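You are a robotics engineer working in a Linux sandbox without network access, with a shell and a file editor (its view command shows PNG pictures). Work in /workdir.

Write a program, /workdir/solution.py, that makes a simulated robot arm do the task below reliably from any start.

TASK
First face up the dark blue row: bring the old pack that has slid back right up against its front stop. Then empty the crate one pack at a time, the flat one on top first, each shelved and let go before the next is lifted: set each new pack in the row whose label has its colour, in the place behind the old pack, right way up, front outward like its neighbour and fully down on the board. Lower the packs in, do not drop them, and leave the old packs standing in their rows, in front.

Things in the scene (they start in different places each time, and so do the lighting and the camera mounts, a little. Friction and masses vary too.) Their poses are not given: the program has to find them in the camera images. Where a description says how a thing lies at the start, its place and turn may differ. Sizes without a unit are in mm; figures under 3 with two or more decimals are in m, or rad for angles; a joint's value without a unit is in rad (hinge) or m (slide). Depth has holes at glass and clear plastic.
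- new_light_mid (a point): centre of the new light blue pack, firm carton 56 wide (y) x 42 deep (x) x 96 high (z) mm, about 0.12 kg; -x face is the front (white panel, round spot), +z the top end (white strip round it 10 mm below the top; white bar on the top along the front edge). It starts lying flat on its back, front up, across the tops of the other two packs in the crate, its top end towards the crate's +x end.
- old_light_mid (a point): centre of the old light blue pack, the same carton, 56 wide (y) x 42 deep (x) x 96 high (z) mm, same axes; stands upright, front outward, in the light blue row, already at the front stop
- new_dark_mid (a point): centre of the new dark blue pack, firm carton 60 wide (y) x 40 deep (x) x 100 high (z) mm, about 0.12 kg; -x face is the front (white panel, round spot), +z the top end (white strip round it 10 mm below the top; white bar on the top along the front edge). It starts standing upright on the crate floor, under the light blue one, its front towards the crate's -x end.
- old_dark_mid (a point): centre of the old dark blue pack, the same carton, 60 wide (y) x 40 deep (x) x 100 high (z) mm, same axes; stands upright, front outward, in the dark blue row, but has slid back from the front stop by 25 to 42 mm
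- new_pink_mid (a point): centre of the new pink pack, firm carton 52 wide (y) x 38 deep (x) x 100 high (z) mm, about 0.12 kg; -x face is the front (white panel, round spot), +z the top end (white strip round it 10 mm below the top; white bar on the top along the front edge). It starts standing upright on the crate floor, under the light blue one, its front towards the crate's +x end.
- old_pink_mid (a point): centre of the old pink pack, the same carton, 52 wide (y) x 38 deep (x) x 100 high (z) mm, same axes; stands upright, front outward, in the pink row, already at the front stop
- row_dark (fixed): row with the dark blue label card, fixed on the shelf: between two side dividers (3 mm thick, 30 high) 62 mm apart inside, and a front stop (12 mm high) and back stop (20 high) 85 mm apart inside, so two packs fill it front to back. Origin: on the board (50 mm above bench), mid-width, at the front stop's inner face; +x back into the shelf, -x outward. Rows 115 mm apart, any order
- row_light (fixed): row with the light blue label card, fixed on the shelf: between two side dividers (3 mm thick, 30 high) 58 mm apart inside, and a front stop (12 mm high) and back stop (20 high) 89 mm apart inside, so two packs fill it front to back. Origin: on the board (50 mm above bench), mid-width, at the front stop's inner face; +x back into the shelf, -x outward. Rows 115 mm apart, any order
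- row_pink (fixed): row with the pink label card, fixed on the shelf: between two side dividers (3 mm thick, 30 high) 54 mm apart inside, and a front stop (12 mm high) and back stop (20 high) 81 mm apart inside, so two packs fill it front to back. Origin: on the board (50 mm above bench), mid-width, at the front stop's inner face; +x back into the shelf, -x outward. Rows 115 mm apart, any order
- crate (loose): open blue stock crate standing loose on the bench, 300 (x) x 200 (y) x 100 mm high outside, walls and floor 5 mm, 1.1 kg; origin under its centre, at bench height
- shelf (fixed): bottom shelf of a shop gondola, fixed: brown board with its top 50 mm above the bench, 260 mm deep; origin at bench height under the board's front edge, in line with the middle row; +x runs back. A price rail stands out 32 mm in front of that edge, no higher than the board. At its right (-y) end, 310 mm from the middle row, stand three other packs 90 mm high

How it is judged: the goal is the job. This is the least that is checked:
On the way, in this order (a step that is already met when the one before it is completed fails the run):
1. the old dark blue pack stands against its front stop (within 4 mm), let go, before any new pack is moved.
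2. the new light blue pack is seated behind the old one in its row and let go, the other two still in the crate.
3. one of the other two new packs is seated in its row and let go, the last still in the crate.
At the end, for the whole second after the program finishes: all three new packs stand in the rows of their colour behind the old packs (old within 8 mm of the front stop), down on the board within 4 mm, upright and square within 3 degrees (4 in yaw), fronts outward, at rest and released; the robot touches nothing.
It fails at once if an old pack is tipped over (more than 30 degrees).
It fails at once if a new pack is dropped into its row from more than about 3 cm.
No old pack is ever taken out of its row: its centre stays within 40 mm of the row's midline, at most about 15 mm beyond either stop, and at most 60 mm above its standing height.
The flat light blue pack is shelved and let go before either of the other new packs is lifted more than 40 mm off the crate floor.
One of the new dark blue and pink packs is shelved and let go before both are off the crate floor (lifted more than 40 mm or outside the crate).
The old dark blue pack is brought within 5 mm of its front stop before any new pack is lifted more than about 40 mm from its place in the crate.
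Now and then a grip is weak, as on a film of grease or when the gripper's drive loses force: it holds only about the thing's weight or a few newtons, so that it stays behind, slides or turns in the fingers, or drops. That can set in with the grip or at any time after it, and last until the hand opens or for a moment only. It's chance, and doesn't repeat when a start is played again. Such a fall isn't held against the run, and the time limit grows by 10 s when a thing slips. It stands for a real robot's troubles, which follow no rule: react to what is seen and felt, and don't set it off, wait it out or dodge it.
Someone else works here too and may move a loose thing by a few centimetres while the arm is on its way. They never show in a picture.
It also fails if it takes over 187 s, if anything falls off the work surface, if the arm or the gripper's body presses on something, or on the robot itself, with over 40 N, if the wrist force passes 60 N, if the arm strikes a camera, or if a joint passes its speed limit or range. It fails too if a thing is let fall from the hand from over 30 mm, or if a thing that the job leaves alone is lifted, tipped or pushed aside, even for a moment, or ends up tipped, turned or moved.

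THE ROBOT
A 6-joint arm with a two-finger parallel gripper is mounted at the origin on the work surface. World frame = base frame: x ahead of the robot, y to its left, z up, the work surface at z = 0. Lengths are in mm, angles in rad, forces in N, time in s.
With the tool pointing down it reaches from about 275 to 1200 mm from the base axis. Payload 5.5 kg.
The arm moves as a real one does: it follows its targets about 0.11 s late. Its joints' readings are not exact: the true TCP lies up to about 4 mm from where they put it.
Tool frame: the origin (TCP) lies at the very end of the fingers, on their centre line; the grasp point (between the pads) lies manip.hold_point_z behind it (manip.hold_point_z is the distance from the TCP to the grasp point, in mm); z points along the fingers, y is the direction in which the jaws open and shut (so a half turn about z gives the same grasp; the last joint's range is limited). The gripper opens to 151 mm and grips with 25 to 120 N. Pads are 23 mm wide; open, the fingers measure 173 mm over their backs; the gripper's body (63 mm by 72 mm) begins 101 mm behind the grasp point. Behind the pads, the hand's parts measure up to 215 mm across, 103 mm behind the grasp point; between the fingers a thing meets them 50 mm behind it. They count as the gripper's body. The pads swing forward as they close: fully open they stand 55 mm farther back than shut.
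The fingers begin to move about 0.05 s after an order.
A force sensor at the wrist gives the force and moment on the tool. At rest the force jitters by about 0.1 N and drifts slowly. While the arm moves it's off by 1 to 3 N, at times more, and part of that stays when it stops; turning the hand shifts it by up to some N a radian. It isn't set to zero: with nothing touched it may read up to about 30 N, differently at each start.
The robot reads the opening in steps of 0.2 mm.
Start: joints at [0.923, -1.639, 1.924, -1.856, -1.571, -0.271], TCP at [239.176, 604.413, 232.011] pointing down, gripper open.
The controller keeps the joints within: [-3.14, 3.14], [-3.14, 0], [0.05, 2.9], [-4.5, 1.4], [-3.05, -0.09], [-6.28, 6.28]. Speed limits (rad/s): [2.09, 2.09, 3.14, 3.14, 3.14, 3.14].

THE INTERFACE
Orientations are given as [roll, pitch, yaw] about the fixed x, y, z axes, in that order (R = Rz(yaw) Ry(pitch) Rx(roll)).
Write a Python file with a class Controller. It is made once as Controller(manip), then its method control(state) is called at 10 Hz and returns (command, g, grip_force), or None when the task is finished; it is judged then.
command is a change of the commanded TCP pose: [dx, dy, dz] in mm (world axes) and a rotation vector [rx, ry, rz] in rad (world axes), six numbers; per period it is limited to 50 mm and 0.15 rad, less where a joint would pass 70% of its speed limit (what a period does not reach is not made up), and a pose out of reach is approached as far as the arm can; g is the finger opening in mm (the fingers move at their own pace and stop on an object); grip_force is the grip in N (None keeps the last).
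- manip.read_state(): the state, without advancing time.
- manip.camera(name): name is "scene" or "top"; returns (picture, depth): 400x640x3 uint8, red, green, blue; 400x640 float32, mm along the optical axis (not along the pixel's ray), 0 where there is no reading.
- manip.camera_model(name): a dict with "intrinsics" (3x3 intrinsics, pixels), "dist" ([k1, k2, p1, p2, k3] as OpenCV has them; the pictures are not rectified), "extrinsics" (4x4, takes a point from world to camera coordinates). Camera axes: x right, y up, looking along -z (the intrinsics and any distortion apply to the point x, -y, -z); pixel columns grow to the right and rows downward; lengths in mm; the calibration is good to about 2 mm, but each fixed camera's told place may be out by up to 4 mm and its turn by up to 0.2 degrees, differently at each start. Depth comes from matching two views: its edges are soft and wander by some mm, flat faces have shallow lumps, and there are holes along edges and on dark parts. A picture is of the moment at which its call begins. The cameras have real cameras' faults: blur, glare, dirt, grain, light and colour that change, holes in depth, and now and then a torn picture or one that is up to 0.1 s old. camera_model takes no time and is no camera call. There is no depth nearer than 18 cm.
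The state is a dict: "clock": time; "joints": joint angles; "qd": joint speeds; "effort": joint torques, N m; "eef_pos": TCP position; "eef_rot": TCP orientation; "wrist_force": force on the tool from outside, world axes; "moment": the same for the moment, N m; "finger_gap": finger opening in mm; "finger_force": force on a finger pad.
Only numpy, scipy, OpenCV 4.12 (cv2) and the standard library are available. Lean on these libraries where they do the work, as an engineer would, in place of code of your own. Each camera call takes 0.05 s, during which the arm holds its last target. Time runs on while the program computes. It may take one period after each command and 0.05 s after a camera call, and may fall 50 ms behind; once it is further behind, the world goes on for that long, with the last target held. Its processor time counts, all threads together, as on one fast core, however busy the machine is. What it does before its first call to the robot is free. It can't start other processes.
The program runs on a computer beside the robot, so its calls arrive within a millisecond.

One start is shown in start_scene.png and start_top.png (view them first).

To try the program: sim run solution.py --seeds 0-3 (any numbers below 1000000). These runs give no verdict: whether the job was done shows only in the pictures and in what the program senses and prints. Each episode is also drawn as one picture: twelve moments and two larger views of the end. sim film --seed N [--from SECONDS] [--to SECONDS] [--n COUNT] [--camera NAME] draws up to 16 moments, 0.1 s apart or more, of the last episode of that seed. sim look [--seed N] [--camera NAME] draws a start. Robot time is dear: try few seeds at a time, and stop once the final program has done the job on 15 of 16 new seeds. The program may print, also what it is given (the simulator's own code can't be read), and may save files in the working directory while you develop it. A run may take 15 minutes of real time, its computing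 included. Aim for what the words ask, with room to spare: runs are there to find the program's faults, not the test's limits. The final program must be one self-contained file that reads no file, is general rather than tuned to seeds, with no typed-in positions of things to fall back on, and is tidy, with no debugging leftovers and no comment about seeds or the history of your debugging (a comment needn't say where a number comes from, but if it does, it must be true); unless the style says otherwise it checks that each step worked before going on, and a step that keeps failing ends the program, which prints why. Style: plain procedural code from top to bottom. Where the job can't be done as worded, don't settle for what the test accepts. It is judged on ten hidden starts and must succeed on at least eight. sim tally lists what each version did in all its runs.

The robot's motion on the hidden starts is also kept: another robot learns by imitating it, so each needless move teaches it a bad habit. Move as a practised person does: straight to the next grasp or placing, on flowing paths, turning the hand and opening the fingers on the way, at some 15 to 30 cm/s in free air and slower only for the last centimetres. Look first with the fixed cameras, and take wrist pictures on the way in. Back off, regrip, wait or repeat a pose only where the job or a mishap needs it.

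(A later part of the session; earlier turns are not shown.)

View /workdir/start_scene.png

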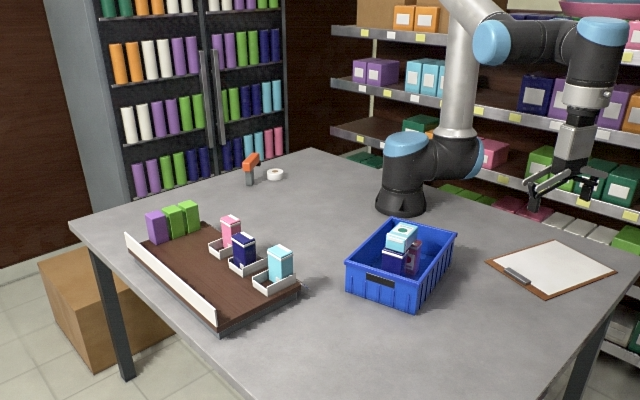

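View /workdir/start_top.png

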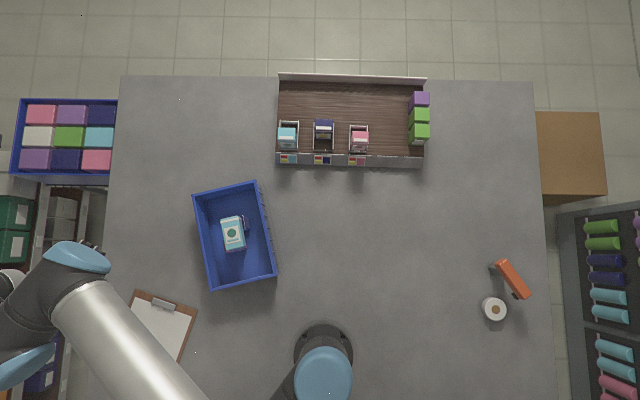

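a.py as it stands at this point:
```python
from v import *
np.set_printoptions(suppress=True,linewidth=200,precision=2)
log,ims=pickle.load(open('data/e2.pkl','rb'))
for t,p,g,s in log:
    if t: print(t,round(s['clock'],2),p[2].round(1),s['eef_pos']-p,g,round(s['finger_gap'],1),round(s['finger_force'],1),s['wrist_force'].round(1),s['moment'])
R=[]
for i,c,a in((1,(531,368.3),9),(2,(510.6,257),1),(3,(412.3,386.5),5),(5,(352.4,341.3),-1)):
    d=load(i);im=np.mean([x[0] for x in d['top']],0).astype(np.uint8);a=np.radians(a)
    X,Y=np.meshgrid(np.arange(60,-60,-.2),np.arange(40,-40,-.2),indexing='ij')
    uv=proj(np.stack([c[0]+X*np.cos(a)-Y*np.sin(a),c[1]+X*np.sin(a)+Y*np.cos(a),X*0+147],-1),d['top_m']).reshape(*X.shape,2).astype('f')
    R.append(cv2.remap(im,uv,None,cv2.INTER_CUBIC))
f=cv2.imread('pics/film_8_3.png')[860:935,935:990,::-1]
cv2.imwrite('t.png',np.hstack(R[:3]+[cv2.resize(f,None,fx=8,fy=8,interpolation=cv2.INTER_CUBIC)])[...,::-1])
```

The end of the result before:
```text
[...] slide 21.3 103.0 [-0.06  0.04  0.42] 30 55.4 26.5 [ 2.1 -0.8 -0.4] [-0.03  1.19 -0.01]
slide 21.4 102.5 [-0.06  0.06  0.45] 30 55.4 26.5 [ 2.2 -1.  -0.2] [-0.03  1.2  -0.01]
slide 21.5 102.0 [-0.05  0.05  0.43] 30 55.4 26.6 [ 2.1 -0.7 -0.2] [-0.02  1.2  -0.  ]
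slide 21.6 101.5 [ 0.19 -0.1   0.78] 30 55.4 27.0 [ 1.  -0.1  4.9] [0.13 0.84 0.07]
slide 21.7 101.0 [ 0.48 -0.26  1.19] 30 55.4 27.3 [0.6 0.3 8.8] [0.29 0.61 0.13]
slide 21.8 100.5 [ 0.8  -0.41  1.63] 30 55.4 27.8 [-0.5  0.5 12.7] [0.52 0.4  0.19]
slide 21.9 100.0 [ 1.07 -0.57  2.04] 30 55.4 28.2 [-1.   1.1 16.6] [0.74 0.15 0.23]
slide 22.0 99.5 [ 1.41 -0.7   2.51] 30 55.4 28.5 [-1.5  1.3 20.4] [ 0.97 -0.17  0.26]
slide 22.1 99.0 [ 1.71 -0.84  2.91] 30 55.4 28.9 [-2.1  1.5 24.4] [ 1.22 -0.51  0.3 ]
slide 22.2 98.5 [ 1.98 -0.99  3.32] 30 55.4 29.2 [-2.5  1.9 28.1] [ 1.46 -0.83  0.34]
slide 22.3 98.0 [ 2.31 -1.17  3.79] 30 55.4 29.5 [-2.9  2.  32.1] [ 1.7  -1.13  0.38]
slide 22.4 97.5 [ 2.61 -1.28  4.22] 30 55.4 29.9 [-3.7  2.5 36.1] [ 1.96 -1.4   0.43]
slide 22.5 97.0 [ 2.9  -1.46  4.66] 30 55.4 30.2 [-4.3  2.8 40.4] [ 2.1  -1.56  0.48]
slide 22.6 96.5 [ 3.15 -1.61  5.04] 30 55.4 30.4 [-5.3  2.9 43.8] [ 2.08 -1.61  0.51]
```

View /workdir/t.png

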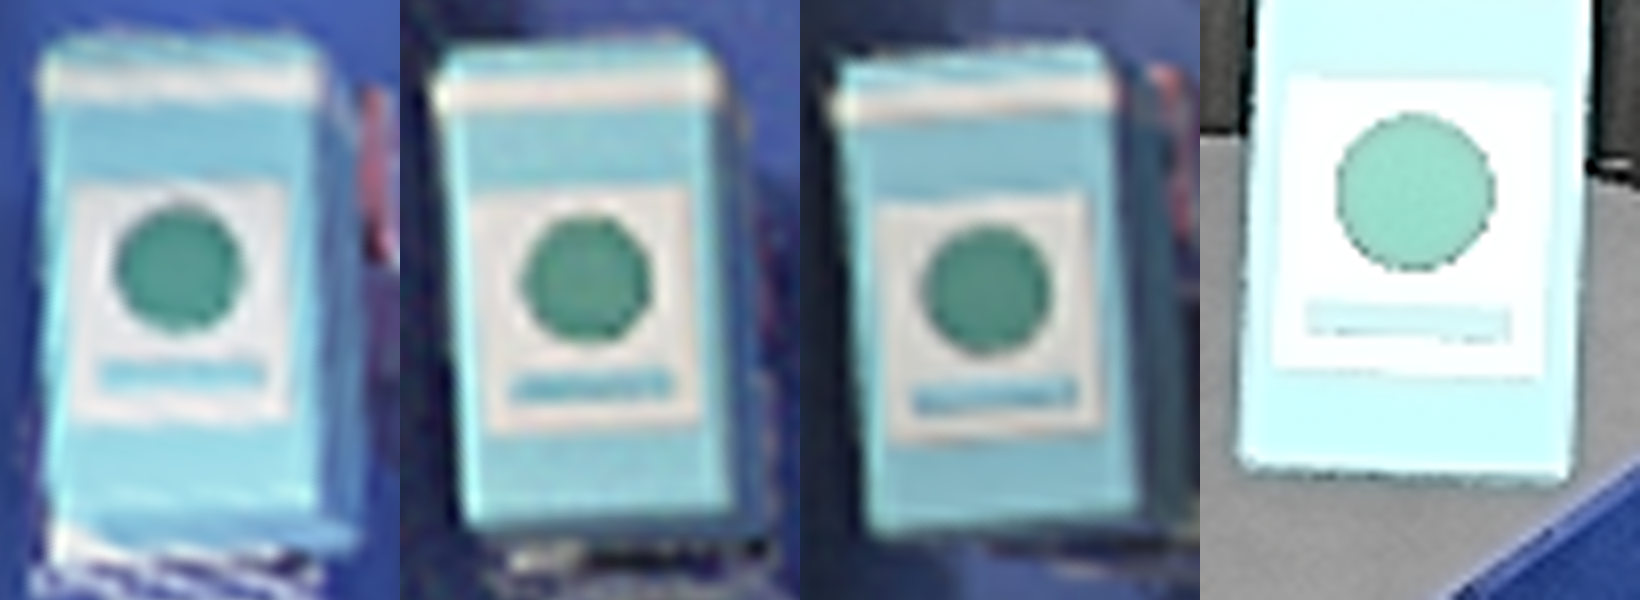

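```bash
cd /workdir; cat > p1.py <<'E'
"""Face up the dark blue row, then shelve the three packs from the crate.

The packs are found by fitting a model of the carton to the pictures of the two fixed cameras.
The rows are narrower than the cameras' error, so they are felt for while the old pack is faced
up, and each new pack is measured in the hand, against the old ones, before it is lowered.
Lengths are in mm, angles in rad, forces in N. A pose is a 4x4 matrix.
"""
import itertools
from collections import deque
from types import SimpleNamespace

import cv2
import numpy as np
from scipy.spatial.transform import Rotation

cv2.setNumThreads(1)

X, Y, Z = np.eye(3)
SIZE = {"light": np.array([42., 56., 96.]),
        "dark": np.array([40., 60., 100.]),
        "pink": np.array([38., 52., 100.])}
HUE = {"light": (188, 22), "dark": (241, 16), "pink": (325, 35), "crate": (226, 20)}  # degrees
BOARD, CRATE_FLOOR = 50., 5.                  # heights above the bench
DIVIDER, BACK_STOP = 30., 20.                 # heights above the board
ROW_PITCH, SIDE_PLAY, DEPTH_PLAY = 115., 2., 5.
CRATE = np.array([300., 200., 100.])
CORNERS = np.array(list(itertools.product((-.5, .5), repeat=3)))


class JobFailed(Exception):
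    """A step keeps failing."""


# ---------------------------------------------------------------- poses

def pose(position=(0, 0, 0), turn=(0, 0, 0)):
    result = np.eye(4)
    result[:3, :3] = Rotation.from_rotvec(turn).as_matrix()
    result[:3, 3] = position
    return result


def moved(start, shift=(0, 0, 0), turn=(0, 0, 0)):
    """The pose shifted, and turned about its own origin, in world axes."""
    result = pose(turn=turn) @ start
    result[:3, 3] = start[:3, 3] + shift
    return result


def to_world(frame, points):
    return points @ frame[:3, :3].T + frame[:3, 3]


def to_local(frame, points):
    return (points - frame[:3, 3]) @ frame[:3, :3]


def difference(start, end):
    """The shift and the turn that lead from one pose to another."""
    turn = Rotation.from_matrix(end[:3, :3] @ start[:3, :3].T).as_rotvec()
    return end[:3, 3] - start[:3, 3], turn


def close_to(start, end, distance, angle):
    shift, turn = difference(start, end)
    return np.linalg.norm(shift) < distance and np.linalg.norm(turn) < angle


def grid(*axes):
    return np.stack(np.meshgrid(*axes, indexing="ij"), -1).reshape(-1, len(axes))


# ---------------------------------------------------------------- cameras

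def set_up_camera(manip, name):
    model = manip.camera_model(name)
    intrinsics, place = model["intrinsics"], np.linalg.inv(model["extrinsics"])
    matrix = intrinsics @ np.diag([1, -1, -1]) @ place[:3, :3].T
    rows, columns = np.mgrid[:400, :640]
    rays = np.dstack([columns, rows, np.ones_like(rows)]) @ np.linalg.inv(matrix).T
    maps = cv2.initUndistortRectifyMap(intrinsics, model["dist"], None, intrinsics, (640, 400),
                                       cv2.CV_32FC1)
    return SimpleNamespace(name=name, matrix=matrix, eye=place[:3, 3], rays=np.float32(rays),
                           maps=maps, depth_scale=1., bench=None)


def middle_of(frames):
    """The median of three frames, which drops a torn one, or else the only frame."""
    if len(frames) == 1:
        return frames[0]
    a, b, c = frames
    return np.maximum(np.minimum(a, b), np.minimum(np.maximum(a, b), c))


def look(manip, camera, careful=False):
    """An undistorted view, its depth scale and white balance taken from the grey bench."""
    pictures, depths = zip(*[manip.camera(camera.name) for _ in range(3 if careful else 1)])
    picture = cv2.remap(middle_of(pictures), *camera.maps, cv2.INTER_CUBIC)
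    depth = cv2.remap(middle_of(depths), *camera.maps, cv2.INTER_NEAREST)
    bench_depth = np.float32(-camera.eye[2]) / np.minimum(camera.rays[..., 2], -1e-3)
    bench = np.abs((depth - bench_depth) * camera.rays[..., 2]) < 14
    if camera.bench is None:
        bench = blobs(bench)[0]
        camera.depth_scale = float(np.median(bench_depth[bench] / depth[bench]))
        outline = cv2.convexHull(cv2.findNonZero(np.uint8(bench)))
        camera.bench = cv2.fillConvexPoly(np.uint8(bench), outline, 1) > 0
    grey = np.array(cv2.mean(picture, np.uint8(bench & camera.bench))[:3])
    picture = cv2.transform(cv2.GaussianBlur(np.float32(picture), (0, 0), .6), np.diag(1 / grey))
    hsv = cv2.cvtColor(cv2.blur(picture, (3, 3)), cv2.COLOR_RGB2HSV)
    return SimpleNamespace(camera=camera, picture=picture, hsv=hsv, colours={},
                           depth=depth * camera.depth_scale)


def likeness(view, name):
    """For each pixel, how much it has the colour of the named thing, from 0 to 1."""
    if name not in view.colours:
        hue, spread = HUE[name]
        off = np.abs(view.hsv[..., 0] - hue)
        view.colours[name] = (np.clip(2.5 - 2 * off / spread, 0, 1)
                              * np.clip((view.hsv[..., 1] - .05) / .08, 0, 1))
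    return view.colours[name]


def cloud(view):
    return np.float32(view.camera.eye) + view.camera.rays * view.depth[..., None]


def project(camera, points):
    """Pixels and depths of world points."""
    image = (points - camera.eye) @ camera.matrix.T
    return np.float32(image[..., :2] / image[..., 2:]), image[..., 2]


def blobs(mask, least=40):
    """The connected parts of a mask, the largest first."""
    _, labels, stats, _ = cv2.connectedComponentsWithStats(np.uint8(mask))
    areas = stats[1:, cv2.CC_STAT_AREA]
    return [labels == i + 1 for i in np.argsort(-areas)[:10] if areas[i] >= least]


# ---------------------------------------------------------------- fitting a carton to pictures

def carton_model(size):
    """Points on a carton's faces, along its edges and on either side of its white marks."""
    half = size / 2
    d, w, h = half
    normals = np.vstack([np.eye(3), -np.eye(3)])
    surface, surface_face, edge, along, edge_faces, marks = [], [], [], [], [], []
    for face, normal in enumerate(normals):
        points = grid(*[[n * r] if n else np.linspace(5 - r, r - 5, int(r / 6.2))
                        for n, r in zip(normal, half)])
        surface += list(points)
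        surface_face += [face] * len(points)
    for a, b in itertools.combinations(range(6), 2):
        direction = np.cross(normals[a], normals[b])
        reach = np.abs(direction) @ half
        for step in np.linspace(4 - reach, reach - 4, int(reach / 2.7)):
            edge.append((normals[a] + normals[b]) * half + step * direction)
            along.append(edge[-1] + direction)
            edge_faces.append((a, b))
    borders = [(3, (-d, 0, .4 * h), .7 * w * Y, -Z), (3, (-d, 0, -.6 * h), .7 * w * Y, Z),
               (3, (-d, .8 * w, -.1 * h), .4 * h * Z, -Y), (3, (-d, -.8 * w, -.1 * h), .4 * h * Z, Y),
               (2, (14 - d, 0, h), .7 * w * Y, -X), (2, (14 - d, 0, h), .6 * w * Y, -X)]
    for face in (0, 1, 3, 4):
        middle, reach = normals[face] * half, .85 * np.cross(Z, normals[face]) * half
        borders += [(face, middle + (h - 7) * Z, reach, -Z), (face, middle + (h - 13) * Z, reach, Z)]
    for face, middle, reach, to_white in borders:
        marks += [(face, middle + step * reach, 2.5 * to_white) for step in np.linspace(-1, 1, 6)]
    mark_face, mark, to_white = map(np.array, zip(*marks))
    surface, surface_face = np.array(surface), np.array(surface_face)
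    white = ((np.abs(surface[:, 2] - h + 10) < 7) | ((surface_face == 2) & (surface[:, 0] < 0))
             | ((surface_face == 3) & (np.abs(surface[:, 2] + .1 * h) < .55 * h)))
    groups = [surface, edge, along, mark + to_white, mark - to_white]
    return SimpleNamespace(points=[np.float32(np.c_[g, np.ones(len(g))].T) for g in groups],
                           normals=normals, half=half, surface_face=surface_face, plain=~white,
                           edge_faces=np.array(edge_faces).T, mark_face=mark_face)


MODEL = {name: carton_model(size) for name, size in SIZE.items()}


def weighted(values, weights):
    return (values * weights).sum(1) / (weights.sum(1) + 1e-6)


def agreement(view, name, poses):
    """How well each pose of a pack explains a view: about 1 at best, 0 if it is out of sight."""
    model, camera = MODEL[name], view.camera
    matrices = np.float32(np.c_[camera.matrix, -camera.matrix @ camera.eye] @ poses)
    to_eye = np.einsum("nij,ni->nj", poses[:, :3, :3], camera.eye - poses[:, :3, 3])
    facing = to_eye @ model.normals.T - np.tile(model.half, 2)
    facing = np.float32(np.maximum(facing, 0) / np.linalg.norm(to_eye, axis=1, keepdims=True))

    def pixels(points):
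        image = (matrices.reshape(-1, 4) @ points).reshape(len(poses), 3, -1)
        return image[:, 0] / image[:, 2], image[:, 1] / image[:, 2], image[:, 2]

    def beyond(u, v, depth):
        seen = cv2.remap(view.depth, u, v, cv2.INTER_NEAREST)
        return np.where(seen > 0, seen - depth, np.float32(10))

    def colour(u, v, _=None):
        return cv2.remap(view.picture, u, v, cv2.INTER_LINEAR)

    surface, edge, along, white, plain = map(pixels, model.points)
    gap, weights = beyond(*surface), facing[:, model.surface_face]
    shape = weighted((2 / (1 + (gap / 12) ** 4) - 1) * (gap > -12), weights)
    tint = cv2.remap(likeness(view, name), *surface[:2], cv2.INTER_LINEAR)
    tint = weighted((2 * tint - 1) * (gap > -25), weights * model.plain)

    u, v, depth = edge
    du, dv = along[1] - v, u - along[0]
    length = np.sqrt(du * du + dv * dv) + 1e-6
    du, dv = .7 * du / length, .7 * dv / length
    step = colour(u + du, v + dv) - colour(u - du, v - dv)
    step = np.sqrt(np.einsum("nmc,nmc->nm", step, step))
    in_view = facing[:, model.edge_faces[0]] + facing[:, model.edge_faces[1]] > 0
    outline = weighted((2 * step / (step + .25) - .5) * (beyond(*edge) > -25), in_view * length)

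    step = (colour(*white) - colour(*plain)) @ np.float32([.5, .5, 0])
    marks = weighted(2 * step / (np.abs(step) + .25) * (beyond(*white) > -25),
                     facing[:, model.mark_face])
    return .2 * shape + .2 * tint + .45 * outline + .15 * marks


def best_of(views, name, poses):
    scores = sum(agreement(view, name, poses) for view in views) / len(views)
    return poses[np.argmax(scores)], scores.max()


def slid_and_turned(start, normal, steps):
    """The poses reached by each step (a, b, angle) in the plane that has the given normal."""
    plane = np.linalg.svd(normal[None])[2][1:]
    poses = np.tile(start, (len(steps), 1, 1))
    poses[:, :3, :3] = Rotation.from_rotvec(steps[:, 2:] * normal).as_matrix() @ start[:3, :3]
    poses[:, :3, 3] += steps[:, :2] @ plane
    return poses


def fit(views, name, start, normal=Z, reach=0., turn=.08):
    """Slide and turn a pack in a plane to where it fits best; returns its pose and score."""
    offsets = np.linspace(-reach, reach, 1 + 2 * int(reach / 8))
    found, score = best_of(views, name, slid_and_turned(start, normal, grid(offsets, offsets, [0])))
    steps = grid([0, -4, 4], [0, -4, 4], [0, -turn, turn] if turn else [0])
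    scale = 1.
    for _ in range(25):
        found, better = best_of(views, name, slid_and_turned(found, normal, scale * steps))
        if better < score + 1e-3:
            scale /= 2
        score = better
        if scale < .04:
            break
    return found, score


# ---------------------------------------------------------------- finding things

def find_crate(top):
    points = cloud(top)
    rim = (likeness(top, "crate") > .5) & (np.abs(points[..., 2] - 85) < 25) & top.camera.bench
    for blob in blobs(cv2.dilate(np.uint8(rim), np.ones((5, 5)))):
        centre, sides, angle = cv2.minAreaRect(points[blob & rim][:, :2].copy())
        if np.allclose(sorted(sides, reverse=True), CRATE[:2], atol=30):
            yaw = (angle + (90 if sides[0] > sides[1] else 0)) % 180 - 90
            return pose((*centre, 0), np.radians(yaw) * Z)
    return None


def shelf_yaw(top, middle, rough):
    """The yaw at which the shelf's long edges add up most sharply."""
    across, along = np.r_[-45:-5:1.5, 200:290:1.5], np.arange(-140, 250, 6.)
    points = grid(across, along, [0]).reshape(len(across), -1, 3)
    yaws, sharpness = rough + np.linspace(-.04, .04, 41), []
    for yaw in yaws:
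        pixels, _ = project(top.camera, to_world(pose((*middle[:2], BOARD), yaw * Z), points))
        profile = cv2.remap(top.picture, pixels, None, cv2.INTER_LINEAR).mean(1)
        sharpness.append(np.sum(np.diff(profile, axis=0)[np.diff(across) < 2] ** 2))
    return yaws[np.argmax(sharpness)]


def find_rows(top, crate):
    """The frame of each row and the pose of the old pack that stands in it."""
    points = cloud(top)
    tops = [blob for blob in blobs((np.abs(points[..., 2] - 148) < 18) & top.camera.bench)
            if np.any(np.abs(to_local(crate, points[blob].mean(0)))[:2] > CRATE[:2] / 2)
            and np.linalg.norm(points[blob].mean(0)[:2]) > 350]
    old = {}
    for name, size in SIZE.items():
        amounts = [likeness(top, name)[blob].sum() for blob in tops]
        if max(amounts, default=0) < 25:
            raise JobFailed(f"the old {name} pack is not to be seen")
        x, y, _ = points[tops[np.argmax(amounts)]].mean(0)
        old[name] = pose((x, y, BOARD + size[2] / 2))
    for refine in (False, True):
        dx, dy, _ = old["light"][:3, 3] - old["pink"][:3, 3]
        yaw = np.arctan(-dx / dy)
        order = sorted(old, key=lambda name: old[name][1, 3])
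        fronts = {name: np.array([SIZE[name][0] / 2, (i - 1) * ROW_PITCH, SIZE[name][2] / 2])
                  for i, name in enumerate(order) if name != "dark"}
        if refine:
            yaw = shelf_yaw(top, to_world(old["pink"], -fronts["pink"]), yaw)
        old = {name: fit([top], name, pose(old[name][:3, 3], yaw * Z), turn=0)[0] for name in old}
    origins = [to_world(old[name], -front) for name, front in fronts.items()]
    if np.linalg.norm(origins[0] - origins[1]) > 8:
        raise JobFailed("the old packs do not stand as the rows should")
    middle = pose(np.mean(origins, 0), yaw * Z)
    return {name: middle @ pose((i - 1) * ROW_PITCH * Y) for i, name in enumerate(order)}, old

E
cat > t1.py <<'E'
from p1 import *
import pickle,time
np.set_printoptions(suppress=True,linewidth=200,precision=2)
class M:
    def __init__(s,i): s.d=pickle.load(open(f'data/s{i}.pkl','rb'));s.k={'top':0,'scene':0}
    def camera(s,n): s.k[n]+=1;return s.d[n][(s.k[n]-1)%6]
    def camera_model(s,n): return s.d[n+'_m']
def draw(view,name,T,z=5,r=30):
    c=project(view.camera,T[:3,3])[0].round().astype(int)
    im=cv2.getRectSubPix(np.uint8(np.clip(view.picture*150,0,255)),(2*r+1,2*r+1),(float(c[0]),float(c[1])))
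    im=cv2.resize(im,None,fx=z,fy=z,interpolation=cv2.INTER_CUBIC)
    p=((project(view.camera,to_world(T,CORNERS*SIZE[name]))[0]-c+r+.5)*z-.5)
    for a,b in itertools.combinations(range(8),2):
        if np.abs(CORNERS[a]-CORNERS[b]).sum()==1:
            tf=CORNERS[a][0]<0 and CORNERS[b][0]<0 and CORNERS[a][2]>0 and CORNERS[b][2]>0
            cv2.line(im,tuple(np.int32(p[a]*16)),tuple(np.int32(p[b]*16)),(255,255,0) if tf else (255,0,0),1,cv2.LINE_AA,4)
    return im[...,::-1]
if __name__=='__main__':
  ims=[]
  for i in range(6):
    m=M(i);ct,cs=set_up_camera(m,'top'),set_up_camera(m,'scene')
    for rep in range(2):
        t0=time.process_time();top=look(m,ct,True);sc=look(m,cs,True);t1=time.process_time()
        cr=find_crate(top);rows,old=find_rows(top,cr);t2=time.process_time()
        print(i,'yaw',np.degrees(np.arcsin(rows['dark'][1,0])).round(2),cr[:2,3],np.degrees(np.arcsin(cr[1,0])).round(1),round(t1-t0,3),round(t2-t1,3));r=[]
        for n in old:
            f,s=fit([sc],n,old[n],reach=16,turn=0);g,s2=fit([top],n,old[n])
            print('   ',n,to_local(rows[n],old[n][:3,3])-SIZE[n]*[.5,0,.5],'scene',f[:2,3]-old[n][:2,3],round(s,2),round(s2,2),'freeyaw',np.degrees(difference(old[n],g)[1][2]).round(1))
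            r+=[draw(top,n,old[n],5,20),draw(sc,n,f,5,20)]
        T=cr@pose((0,0,126),np.pi/2*Y);t0=time.process_time();f,s=fit([top],'light',T,reach=40);t1=time.process_time()
        print('    flat',f[:2,3],np.degrees(np.arcsin(f[1,2])).round(1),s,fit([top],'light',moved(f,turn=np.pi*Z))[1],t1-t0)
        r.append(draw(top,'light',f,5,20))
    ims.append(np.hstack(r))
  cv2.imwrite('t.png',np.vstack(ims))
E
OPENBLAS_NUM_THREADS=1 python3 t1.py
```

View /workdir/t.png

```text
0 yaw -4.6 [354.22 297.71] -11.9 0.044 0.051
    light [0.5  1.54 0.  ] scene [-12.75  -9.5 ] 0.39 0.57 freeyaw -1.1
    dark [34.58 -3.25  0.  ] scene [-11.75  -5.75] 0.45 0.54 freeyaw -2.3
    pink [-0.5  -1.54  0.  ] scene [-12.   -8.5] 0.37 0.64 freeyaw 0.9
    flat [354.72 289.46] -7.6 0.565797 0.37374955 0.007305066000000027
0 yaw -4.59 [357.   296.41] -13.5 0.018 0.044
    light [-0.49 -0.95 -0.  ] scene [-12.    -4.25] 0.39 0.61 freeyaw -1.4
    dark [33.92  0.   -0.  ] scene [-12.5  -5.5] 0.45 0.55 freeyaw -0.6
    pink [ 0.49  0.95 -0.  ] scene [-12.   -5.5] 0.34 0.62 freeyaw 1.1
    flat [355.5  288.91] -7.7 0.5859989 0.39443684 0.007176725999999967
1 yaw 3.99 [539.35 386.28] 10.0 0.039 0.045
    light [ 0.06  1.48 -0.  ] scene [9.5 3. ] 0.46 0.67 freeyaw 2.9
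    dark [28.98 -0.67 -0.  ] scene [8.   1.25] 0.5 0.6 freeyaw -0.3
    pink [-0.06 -1.48 -0.  ] scene [9.   3.25] 0.4 0.58 freeyaw -2.3
    flat [535.85 374.28] 10.9 0.6757262 0.50620335 0.007943516000000095
1 yaw 3.97 [539.94 387.07] 10.0 0.017 0.047
    light [0.04 0.2  0.  ] scene [9.5 2.5] 0.46 0.66 freeyaw 3.2
    dark [28.65 -2.44  0.  ] scene [8.5 2. ] 0.49 0.61 freeyaw -1.7
    pink [-0.04 -0.2   0.  ] scene [9.75 0.5 ] 0.4 0.57 freeyaw -1.4
    flat [535.94 374.07] 12.3 0.7047204 0.52536285 0.007032554999999996
2 yaw -3.82 [517.18 263.64] 5.7 0.037 0.04
    light [0.04 0.43 0.  ] scene [ 1.25 13.25] 0.22 0.71 freeyaw 0.3
    dark [37.46 -1.2   0.  ] scene [-2.75 13.75] 0.48 0.55 freeyaw 0.6
    pink [-0.04 -0.43  0.  ] scene [-0.75 10.25] 0.36 0.72 freeyaw -2.0
    flat [514.93 261.89] 6.0 0.79154736 0.6567388 0.007168435000000084
2 yaw -3.76 [517.95 263.08] 6.4 0.017 0.043
    light [ 0.2 -2.5 -0. ] scene [ 0.  12.5] 0.23 0.7 freeyaw 0.9
    dark [36.75 -3.38 -0.  ] scene [-2.25 12.75] 0.48 0.56 freeyaw 0.3
    pink [-0.2  2.5 -0. ] scene [-2.  4.] 0.37 0.72 freeyaw -1.7
    flat [515.2  259.58] 4.4 0.7924562 0.65213126 0.008529677000000069
3 yaw 0.92 [415.33 389.84] 5.7 0.038 0.046
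    light [ 0.75  1.13 -0.  ] scene [0. 1.] 0.33 0.65 freeyaw 2.3
    dark [34.69  2.23 -0.  ] scene [ 1.25 -1.5 ] 0.51 0.54 freeyaw 1.4
    pink [-0.75 -1.13 -0.  ] scene [1.25 3.  ] 0.38 0.65 freeyaw 0.3
    flat [415.08 390.59] 7.4 0.76504344 0.60547847 0.0069597350000001335
3 yaw 0.86 [416.08 389.49] 6.0 0.017 0.045
    light [0.35 1.22 0.  ] scene [1.75 0.75] 0.31 0.62 freeyaw 0.0
    dark [35.39  2.02  0.  ] scene [ 1.5 -0.5] 0.5 0.54 freeyaw 0.3
    pink [-0.35 -1.22  0.  ] scene [1.75 2.5 ] 0.37 0.66 freeyaw 0.9
    flat [414.58 390.74] 6.3 0.769472 0.6066729 0.006494674999999894
4 yaw -4.03 [406.42 271.37] 15.0 0.037 0.045
    light [0.62 1.28 0.  ] scene [ 1.75 -1.25] 0.27 0.63 freeyaw -1.4
    dark [40.09  0.42  0.  ] scene [ 0.25 -1.75] 0.37 0.55 freeyaw 3.2
    pink [-0.62 -1.28  0.  ] scene [ 1.5 -1.5] 0.32 0.73 freeyaw 0.0
    flat [399.67 264.87] 9.9 0.6538126 0.49259514 0.006994266000000193
4 yaw -4.12 [405.89 270.96] 15.1 0.017 0.044
    light [-0.39  1.35  0.  ] scene [ 6. -2.] 0.25 0.64 freeyaw 0.0
    dark [42.08 -0.03  0.  ] scene [ 0.  -1.5] 0.36 0.49 freeyaw 0.0
    pink [ 0.39 -1.35  0.  ] scene [ 3.5  -2.25] 0.31 0.72 freeyaw 0.6
    flat [400.39 264.96] 9.9 0.64384174 0.4684736 0.006341315000000014
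5 yaw -2.25 [355.87 355.59] -0.2 0.037 0.045
    light [-1.79 -1.29 -0.  ] scene [ 1.   -2.25] 0.45 0.54 freeyaw 1.1
    dark [32.65 -0.58 -0.  ] scene [-0.75 -5.25] 0.55 0.69 freeyaw 1.4
    pink [ 1.79  1.29 -0.  ] scene [-0.5  -6.75] 0.4 0.64 freeyaw -0.6
    flat [352.87 344.84] 0.1 0.73757553 0.5786742 0.0073252150000000515
5 yaw -2.34 [355.35 354.21] -0.7 0.017 0.043
    light [-2.03 -1.85  0.  ] scene [ 1.75 -1.25] 0.45 0.49 freeyaw 0.3
    dark [32.8  0.1  0. ] scene [ 0.   -4.25] 0.58 0.69 freeyaw 1.4
    pink [2.03 1.85 0.  ] scene [-0.25 -6.25] 0.41 0.59 freeyaw 2.3
    flat [352.85 345.71] 0.2 0.7335196 0.56185234 0.008023895999999864
```

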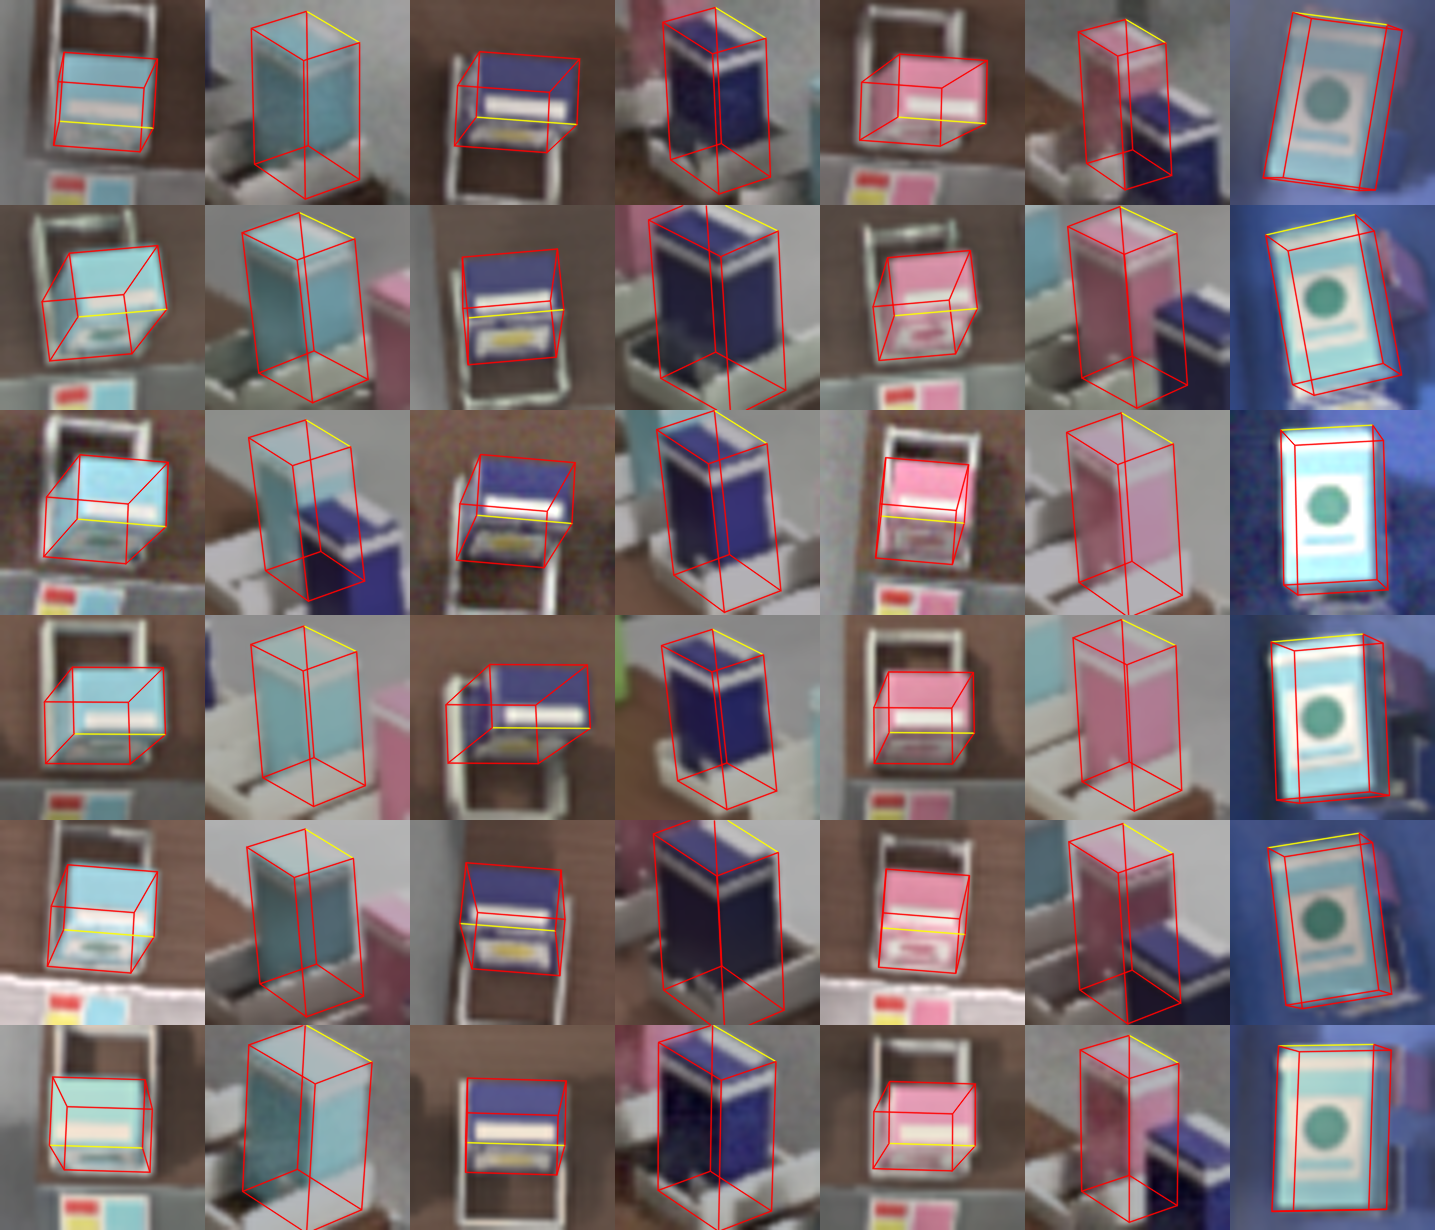

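```bash
cd /workdir; python3 - <<'E'
s=open('p1.py').read()
new='''def carton_patches(size):
    """The evenly coloured rectangles on a carton: the face each is on, and its corners."""
    half = size / 2
    d, w, h = half
    normals = np.vstack([np.eye(3), -np.eye(3)])
    patches = [(face, n * half, np.roll(n, 1) * half, np.roll(n, 2) * half)
               for face, n in enumerate(normals)]
    patches += [(face, normals[face] * (half + G[0]) + (h - 10) * Z,
                 np.cross(Z, normals[face]) * (half + G[0]), G[1] * Z) for face in (0, 1, 3, 4)]
    patches += [(2, (G[2] - d, 0, h + .5), G[3] * X, G[4] * w * Y),           # bar
                (3, (-d - .5, 0, -.1 * h), .8 * w * Y, .5 * h * Z),        # panel
                (3, (-d - 1, 0, -.42 * h), .6 * w * Y, 2.5 * Z),           # line of text
                (3, (-d - 1, 0, 1), 11.5 * Y, 11.5 * Z)]                   # spot
    return [(face, centre + np.array([a + b, a - b, -a - b, b - a])) for face, centre, a, b in patches]

G=[.8,3,8,6,.8,.9,2.5,6,1.5]
PATCHES = {name: carton_patches(size) for name, size in SIZE.items()}


def inside_by(polygons, pixels):
    """The distance of each pixel inward from each side of convex polygons."""
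    sides = np.roll(polygons, -1, axis=-2) - polygons
    inward = sides[..., ::-1] * np.float32([1, -1]) / np.linalg.norm(sides, axis=-1, keepdims=True)
    inward *= np.sign(np.sum(inward * (polygons.mean(-2, keepdims=True) - polygons), -1, keepdims=True))
    return inward @ pixels.T - np.sum(inward * polygons, -1, keepdims=True)


def colour_equations(view, name, poses, sunk):
    """Least-squares equations for the pose, from a drawing of the pack matched to the picture.

    The poses are the present guess and one small step from it for each unknown. The colours of
    the patches and of the surroundings are free. The lowest `sunk` mm of the pack are left out.
    """
    camera, size = view.camera, SIZE[name]
    upper = np.maximum(CORNERS * size, [-np.inf, -np.inf, sunk - size[2] / 2])
    hull = cv2.convexHull(project(camera, to_world(poses[0], upper))[0])[:, 0]
    low, high = np.int32(np.clip([hull.min(0) - 3, hull.max(0) + 5], 0, [640, 400]))
    pixels = grid(np.arange(low[0], high[0]), np.arange(low[1], high[1]))
    depth = view.depth[pixels[:, 1], pixels[:, 0]]
    nearest = project(camera, to_world(poses[0], upper))[1].min()
    hidden = np.uint8((depth > 0) & (depth < nearest - 15)).reshape(high - low)
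    if hidden.size < 100:
        return 0, 0
    hidden = cv2.dilate(hidden, np.ones((5, 5))).ravel() > 0
    pixels = pixels[~hidden & (inside_by(hull, pixels).min(0) > -G[6])]
    if len(pixels) < 100:
        return 0, 0
    seen, pixels = view.picture[pixels[:, 1], pixels[:, 0]], np.float32(pixels)

    facing = MODEL[name].normals @ to_local(poses[0], camera.eye) > np.tile(size, 2)
    corners = np.array([corners for face, corners in PATCHES[name] if facing[face]])
    around = np.vstack([np.linspace(a, b, 1 + int(np.linalg.norm(b - a) / G[7]), endpoint=False)
                        for a, b in zip(hull, np.roll(hull, 1, axis=0))])
    around = softmax(-cdist(around, pixels, "sqeuclidean") / G[7] ** 2, axis=0)
    drawings = []
    for guess in poses:
        sides = expit(inside_by(project(camera, to_world(guess, corners))[0], pixels) * (1.7 / G[5]))
        cover = (sides[:, 0] + sides[:, 2] - 1) * (sides[:, 1] + sides[:, 3] - 1)
        drawings.append(np.vstack([cover, around * (1 - cover[:facing.sum()].sum(0))]).T)

    layers, weights = drawings[0], np.ones(len(pixels))
    for _ in range(3):
        solver = np.linalg.inv((layers.T * weights) @ layers + 1e-3 * np.eye(layers.shape[1]))
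        solver = solver @ (layers.T * weights)
        colours = solver @ seen
        error = seen - layers @ colours
        misfit = np.sum(error ** 2, axis=1)
        weights = 1 / (1 + misfit / (G[8]**2 * np.median(misfit) + 1e-4))
    slopes = np.array([(drawing - layers) @ colours for drawing in drawings[1:]])
    slopes = (slopes - layers @ (solver @ slopes)).reshape(len(slopes), -1)
    weighted_slopes = slopes * np.repeat(weights, 3) / (np.median(misfit) + 1e-4)
    return weighted_slopes @ slopes.T, weighted_slopes @ error.ravel()


def polish(views, name, start, normal=Z, turn=True, sunk=0.):
    """Refine a fitted pose, in the same plane, to a fraction of a pixel."""
    steps = np.diag([.2, .2, .005])[:3 if turn else 2]
    for _ in range(10):
        poses = slid_and_turned(start, normal, np.vstack([np.zeros(3), steps]))
        left, right = map(sum, zip(*[colour_equations(view, name, poses, sunk) for view in views]))
        change = np.linalg.solve(left + .1 * np.eye(len(steps)), right + np.zeros(len(steps)))
        start = slid_and_turned(start, normal, np.clip(1.4 * change, -8, 8)[None] @ steps)[0]
        if np.abs(change).max() < .2:
            break
    return start


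# ---------------------------------------------------------------- finding things
'''
s=s.replace('# ---------------------------------------------------------------- finding things\n',new)
s=s.replace('from scipy.spatial.transform import Rotation\n','from scipy.spatial.distance import cdist\nfrom scipy.spatial.transform import Rotation\nfrom scipy.special import expit, softmax\n')
s=s.replace('    origins = [','    old = {name: polish([top], name, old[name], turn=False, sunk=42) for name in old}\n    origins = [')
open('p1.py','w').write(s)
s=open('t1.py').read()
s=s.replace("g,s2=fit([top],n,old[n])","g,s2=fit([top],n,old[n]);f=polish([sc],n,f,turn=False,sunk=42);g=polish([top],n,g,sunk=42)").replace("reach=40);","reach=40);f=polish([top],'light',f);")
open('t1.py','w').write(s)
E
OPENBLAS_NUM_THREADS=1 python3 t1.py
```

```text
0 yaw -4.6 [354.22 297.71] -11.9 0.042 0.069
    light [-0.08 -0.38  0.  ] scene [-10.12  -4.17] 0.39 0.59 freeyaw -0.9
    dark [33.6  -0.93  0.  ] scene [-12.12  -7.71] 0.45 0.54 freeyaw -1.0
    pink [0.08 0.38 0.  ] scene [-10.51  -5.95] 0.37 0.64 freeyaw 0.8
    flat [354.59 288.33] -7.6 0.565797 0.3725208 0.014383780999999929
0 yaw -4.59 [357.   296.41] -13.5 0.018 0.06
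    light [-0.04 -0.42 -0.  ] scene [-9.9  -4.31] 0.39 0.6 freeyaw -0.8
    dark [33.55 -0.94 -0.  ] scene [-12.31  -7.45] 0.45 0.54 freeyaw -1.0
    pink [ 0.04  0.42 -0.  ] scene [-10.45  -6.46] 0.34 0.63 freeyaw 0.8
    flat [354.59 288.32] -7.5 0.5859989 0.39464262 0.015207201000000059
1 yaw 3.99 [539.35 386.28] 10.0 0.039 0.063
    light [ 0.23  0.42 -0.  ] scene [11.87  6.35] 0.46 0.67 freeyaw 1.2
    dark [27.7 -1.  -0. ] scene [ 8.66 -1.11] 0.5 0.6 freeyaw -0.1
    pink [-0.23 -0.42 -0.  ] scene [11.18  6.57] 0.41 0.58 freeyaw 1.1
    flat [534.94 373.01] 9.8 0.6757262 0.51064795 0.017344493000000183
1 yaw 3.97 [539.94 387.07] 10.0 0.019 0.06
    light [0.27 0.41 0.  ] scene [11.8   6.27] 0.45 0.66 freeyaw 1.3
    dark [27.61 -1.04  0.  ] scene [ 8.84 -1.11] 0.49 0.61 freeyaw -0.0
    pink [-0.27 -0.41  0.  ] scene [11.28  6.72] 0.4 0.56 freeyaw 1.1
    flat [534.94 373.01] 9.9 0.7047204 0.5262621 0.016063501999999952
2 yaw -3.82 [517.18 263.64] 5.7 0.036 0.055
    light [ 0.01 -0.1   0.  ] scene [ 2.27 16.64] 0.23 0.71 freeyaw -0.3
    dark [35.59 -0.52  0.  ] scene [-1.78 11.55] 0.48 0.54 freeyaw -0.4
    pink [-0.01  0.1   0.  ] scene [ 1.48 11.36] 0.36 0.72 freeyaw 0.0
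    flat [514.12 260.39] 4.0 0.79154736 0.6446916 0.014965812000000023
2 yaw -3.76 [517.95 263.08] 6.4 0.017 0.063
    light [-0.13 -0.14 -0.  ] scene [ 2.18 16.42] 0.23 0.7 freeyaw -0.1
    dark [35.65 -0.52 -0.  ] scene [-1.81 11.37] 0.48 0.56 freeyaw -0.5
    pink [ 0.13  0.14 -0.  ] scene [ 1.56 11.66] 0.37 0.72 freeyaw 0.1
    flat [514.06 260.26] 4.1 0.7924562 0.66024697 0.020961086000000018
3 yaw 0.92 [415.33 389.84] 5.7 0.037 0.066
    light [-0.12 -0.32 -0.  ] scene [1.96 1.52] 0.33 0.65 freeyaw 1.8
    dark [34.26 -0.21 -0.  ] scene [-0.84 -1.3 ] 0.51 0.54 freeyaw -1.6
    pink [ 0.12  0.32 -0.  ] scene [ 0.36 -1.24] 0.38 0.64 freeyaw -0.0
    flat [414.14 389.62] 8.8 0.76504344 0.6049535 0.01764208299999992
3 yaw 0.86 [416.08 389.49] 6.0 0.018 0.065
    light [-0.1  -0.33  0.  ] scene [1.81 1.7 ] 0.31 0.62 freeyaw 1.9
    dark [34.49 -0.22  0.  ] scene [-0.72 -1.2 ] 0.5 0.54 freeyaw -1.6
    pink [0.1  0.33 0.  ] scene [ 0.3  -1.41] 0.37 0.65 freeyaw -0.0
    flat [414.13 389.62] 8.8 0.769472 0.5997196 0.019181563999999707
4 yaw -4.03 [406.42 271.37] 15.0 0.037 0.063
    light [0.28 0.89 0.  ] scene [5.52 2.84] 0.27 0.62 freeyaw 0.4
    dark [40.38 -1.71  0.  ] scene [ 0.59 -1.57] 0.37 0.55 freeyaw -0.3
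    pink [-0.28 -0.89  0.  ] scene [ 3.09 -5.15] 0.32 0.74 freeyaw -0.4
    flat [398.85 264.11] 9.8 0.6538126 0.4933764 0.014333291000000248
4 yaw -4.12 [405.89 270.96] 15.1 0.018 0.062
    light [0.34 0.93 0.  ] scene [5.31 2.34] 0.26 0.65 freeyaw 0.4
    dark [40.12 -1.64  0.  ] scene [ 0.6  -1.48] 0.36 0.51 freeyaw -0.1
    pink [-0.34 -0.93  0.  ] scene [ 3.18 -5.08] 0.31 0.72 freeyaw -0.3
    flat [398.8  264.14] 9.8 0.64384174 0.46796975 0.015751901999999873
5 yaw -2.25 [355.87 355.59] -0.2 0.038 0.07
    light [-0.43 -0.68 -0.  ] scene [ 2.67 -3.05] 0.45 0.54 freeyaw -1.0
    dark [32.42 -0.2  -0.  ] scene [-0.49 -5.73] 0.55 0.67 freeyaw 1.0
    pink [ 0.43  0.68 -0.  ] scene [ 1.82 -5.4 ] 0.4 0.64 freeyaw 1.2
    flat [352.28 344.58] 0.3 0.73757553 0.58058864 0.014981081000000174
5 yaw -2.34 [355.35 354.21] -0.7 0.017 0.069
    light [-0.62 -0.68  0.  ] scene [ 2.52 -2.92] 0.45 0.46 freeyaw -0.9
    dark [32.44 -0.12  0.  ] scene [-0.38 -5.78] 0.58 0.69 freeyaw 1.1
    pink [0.62 0.68 0.  ] scene [ 1.84 -5.23] 0.41 0.59 freeyaw 1.3
    flat [352.26 344.57] 0.3 0.7335196 0.5613847 0.01889780399999985
```

```bash
cd /workdir; sed -i 's/^    slopes = np.array(\[(drawing - layers)/    global LAST; LAST=(pixels,seen,layers@colours,misfit)\n&/' p1.py; cat > t2.py <<'E'
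from t1 import *
import p1
C=[]
for i in range(6):
    m=M(i);ct,cs=set_up_camera(m,'top'),set_up_camera(m,'scene')
    top=look(m,ct,True);sc=look(m,cs,True);cr=find_crate(top);rows,old=find_rows(top,cr)
    for n in old:
        C.append((top,n,old[n],42));C.append((sc,n,polish([sc],n,fit([sc],n,old[n],reach=16,turn=0)[0],turn=False,sunk=42),42))
def ev(show=False):
    p1.PATCHES={n:carton_patches(s) for n,s in SIZE.items()};c=[];y=[];ims=[];P=[]
    for v,n,T,s in C:
        f=polish([v],n,T,sunk=s);c.append(np.log(np.sqrt(p1.LAST[3]).mean()));y.append(np.degrees(difference(T,f)[1][2]));P.append(f[:2,3])
        if show:
            px=np.int32(p1.LAST[0]);px-=px.min(0);im=np.zeros((44,80,3));im[px[:,1],px[:,0]]=p1.LAST[1];im[px[:,1],px[:,0]+38]=p1.LAST[2];ims.append(im)
    if show: cv2.imwrite('t.png',cv2.resize(np.vstack([np.hstack(ims[k:k+6]) for k in range(0,36,6)])[...,::-1]*150,None,fx=4,fy=4,interpolation=cv2.INTER_NEAREST))
    y=np.array(y);P=np.array(P);d=(P[1::2]-P[::2]).reshape(6,3,2)
    return np.array([np.mean(c),y[::2].std(),y[1::2].std(),(y[::2]+y[1::2]).std()/2,(d@[-.8,.6]).std(1).mean(),(d@[.6,.8]).std(1).mean()])
np.set_printoptions(precision=3)
print(ev(True))
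for k,vals in enumerate([(0,.4,1.3),(2,2.5,3.5),(6,7,9),(4,5,7),(.7,.9),(.7,.8,1.05,1.2),(2,3),(4,9,14),(1,2.5,5)]):
    o=G[k]
    for v in vals: G[k]=v;print(k,v,ev())
    G[k]=o
E
OPENBLAS_NUM_THREADS=1 python3 t2.py
```

View /workdir/t.png

```text
[-2.408  0.872  1.614  1.013  0.826  2.518]
0 0 [-2.426  0.853  1.495  0.945  0.826  2.149]
0 0.4 [-2.418  0.876  1.536  0.981  0.838  2.327]
0 1.3 [-2.395  0.834  1.715  1.038  0.846  2.778]
1 2 [-2.4    0.87   1.663  1.039  0.81   2.4  ]
1 2.5 [-2.403  0.875  1.633  1.02   0.814  2.462]
1 3.5 [-2.411  0.871  1.599  1.011  0.857  2.566]
2 6 [-2.381  1.069  1.728  1.098  0.983  2.895]
2 7 [-2.402  0.971  1.677  1.067  0.881  2.676]
2 9 [-2.396  0.795  1.624  0.979  0.806  2.434]
3 4 [-2.411  0.852  1.595  0.999  0.82   2.593]
3 5 [-2.422  0.799  1.588  0.977  0.829  2.528]
3 7 [-2.38   0.991  1.621  1.057  0.822  2.554]
4 0.7 [-2.374  0.881  1.655  1.003  0.892  2.532]
4 0.9 [-2.398  0.868  1.608  1.01   0.875  2.495]
5 0.7 [-2.403  0.817  1.712  1.109  0.811  2.188]
5 0.8 [-2.412  0.862  1.603  1.053  0.804  2.391]
5 1.05 [-2.386  0.913  1.66   1.008  0.88   2.604]
5 1.2 [-2.351  0.972  1.536  0.949  0.82   2.56 ]
6 2 [-2.446  0.866  1.533  0.989  0.765  2.529]
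6 3 [-2.366  0.921  1.739  1.095  0.85   2.58 ]
7 4 [-2.435  0.844  1.524  0.956  0.812  2.536]
7 9 [-2.382  0.889  1.488  0.978  0.78   2.568]
7 14 [-2.337  0.878  1.253  0.91   0.74   2.529]
8 1 [-2.404  0.927  1.436  0.95   0.864  2.492]
8 2.5 [-2.41   0.824  1.893  1.118  0.791  2.476]
8 5 [-2.408  0.901  2.526  1.427  0.795  2.238]
[ WARN:0@1.395] global loadsave.cpp:1063 imwrite_ Unsupported depth image for selected encoder is fallbacked to CV_8U.
```

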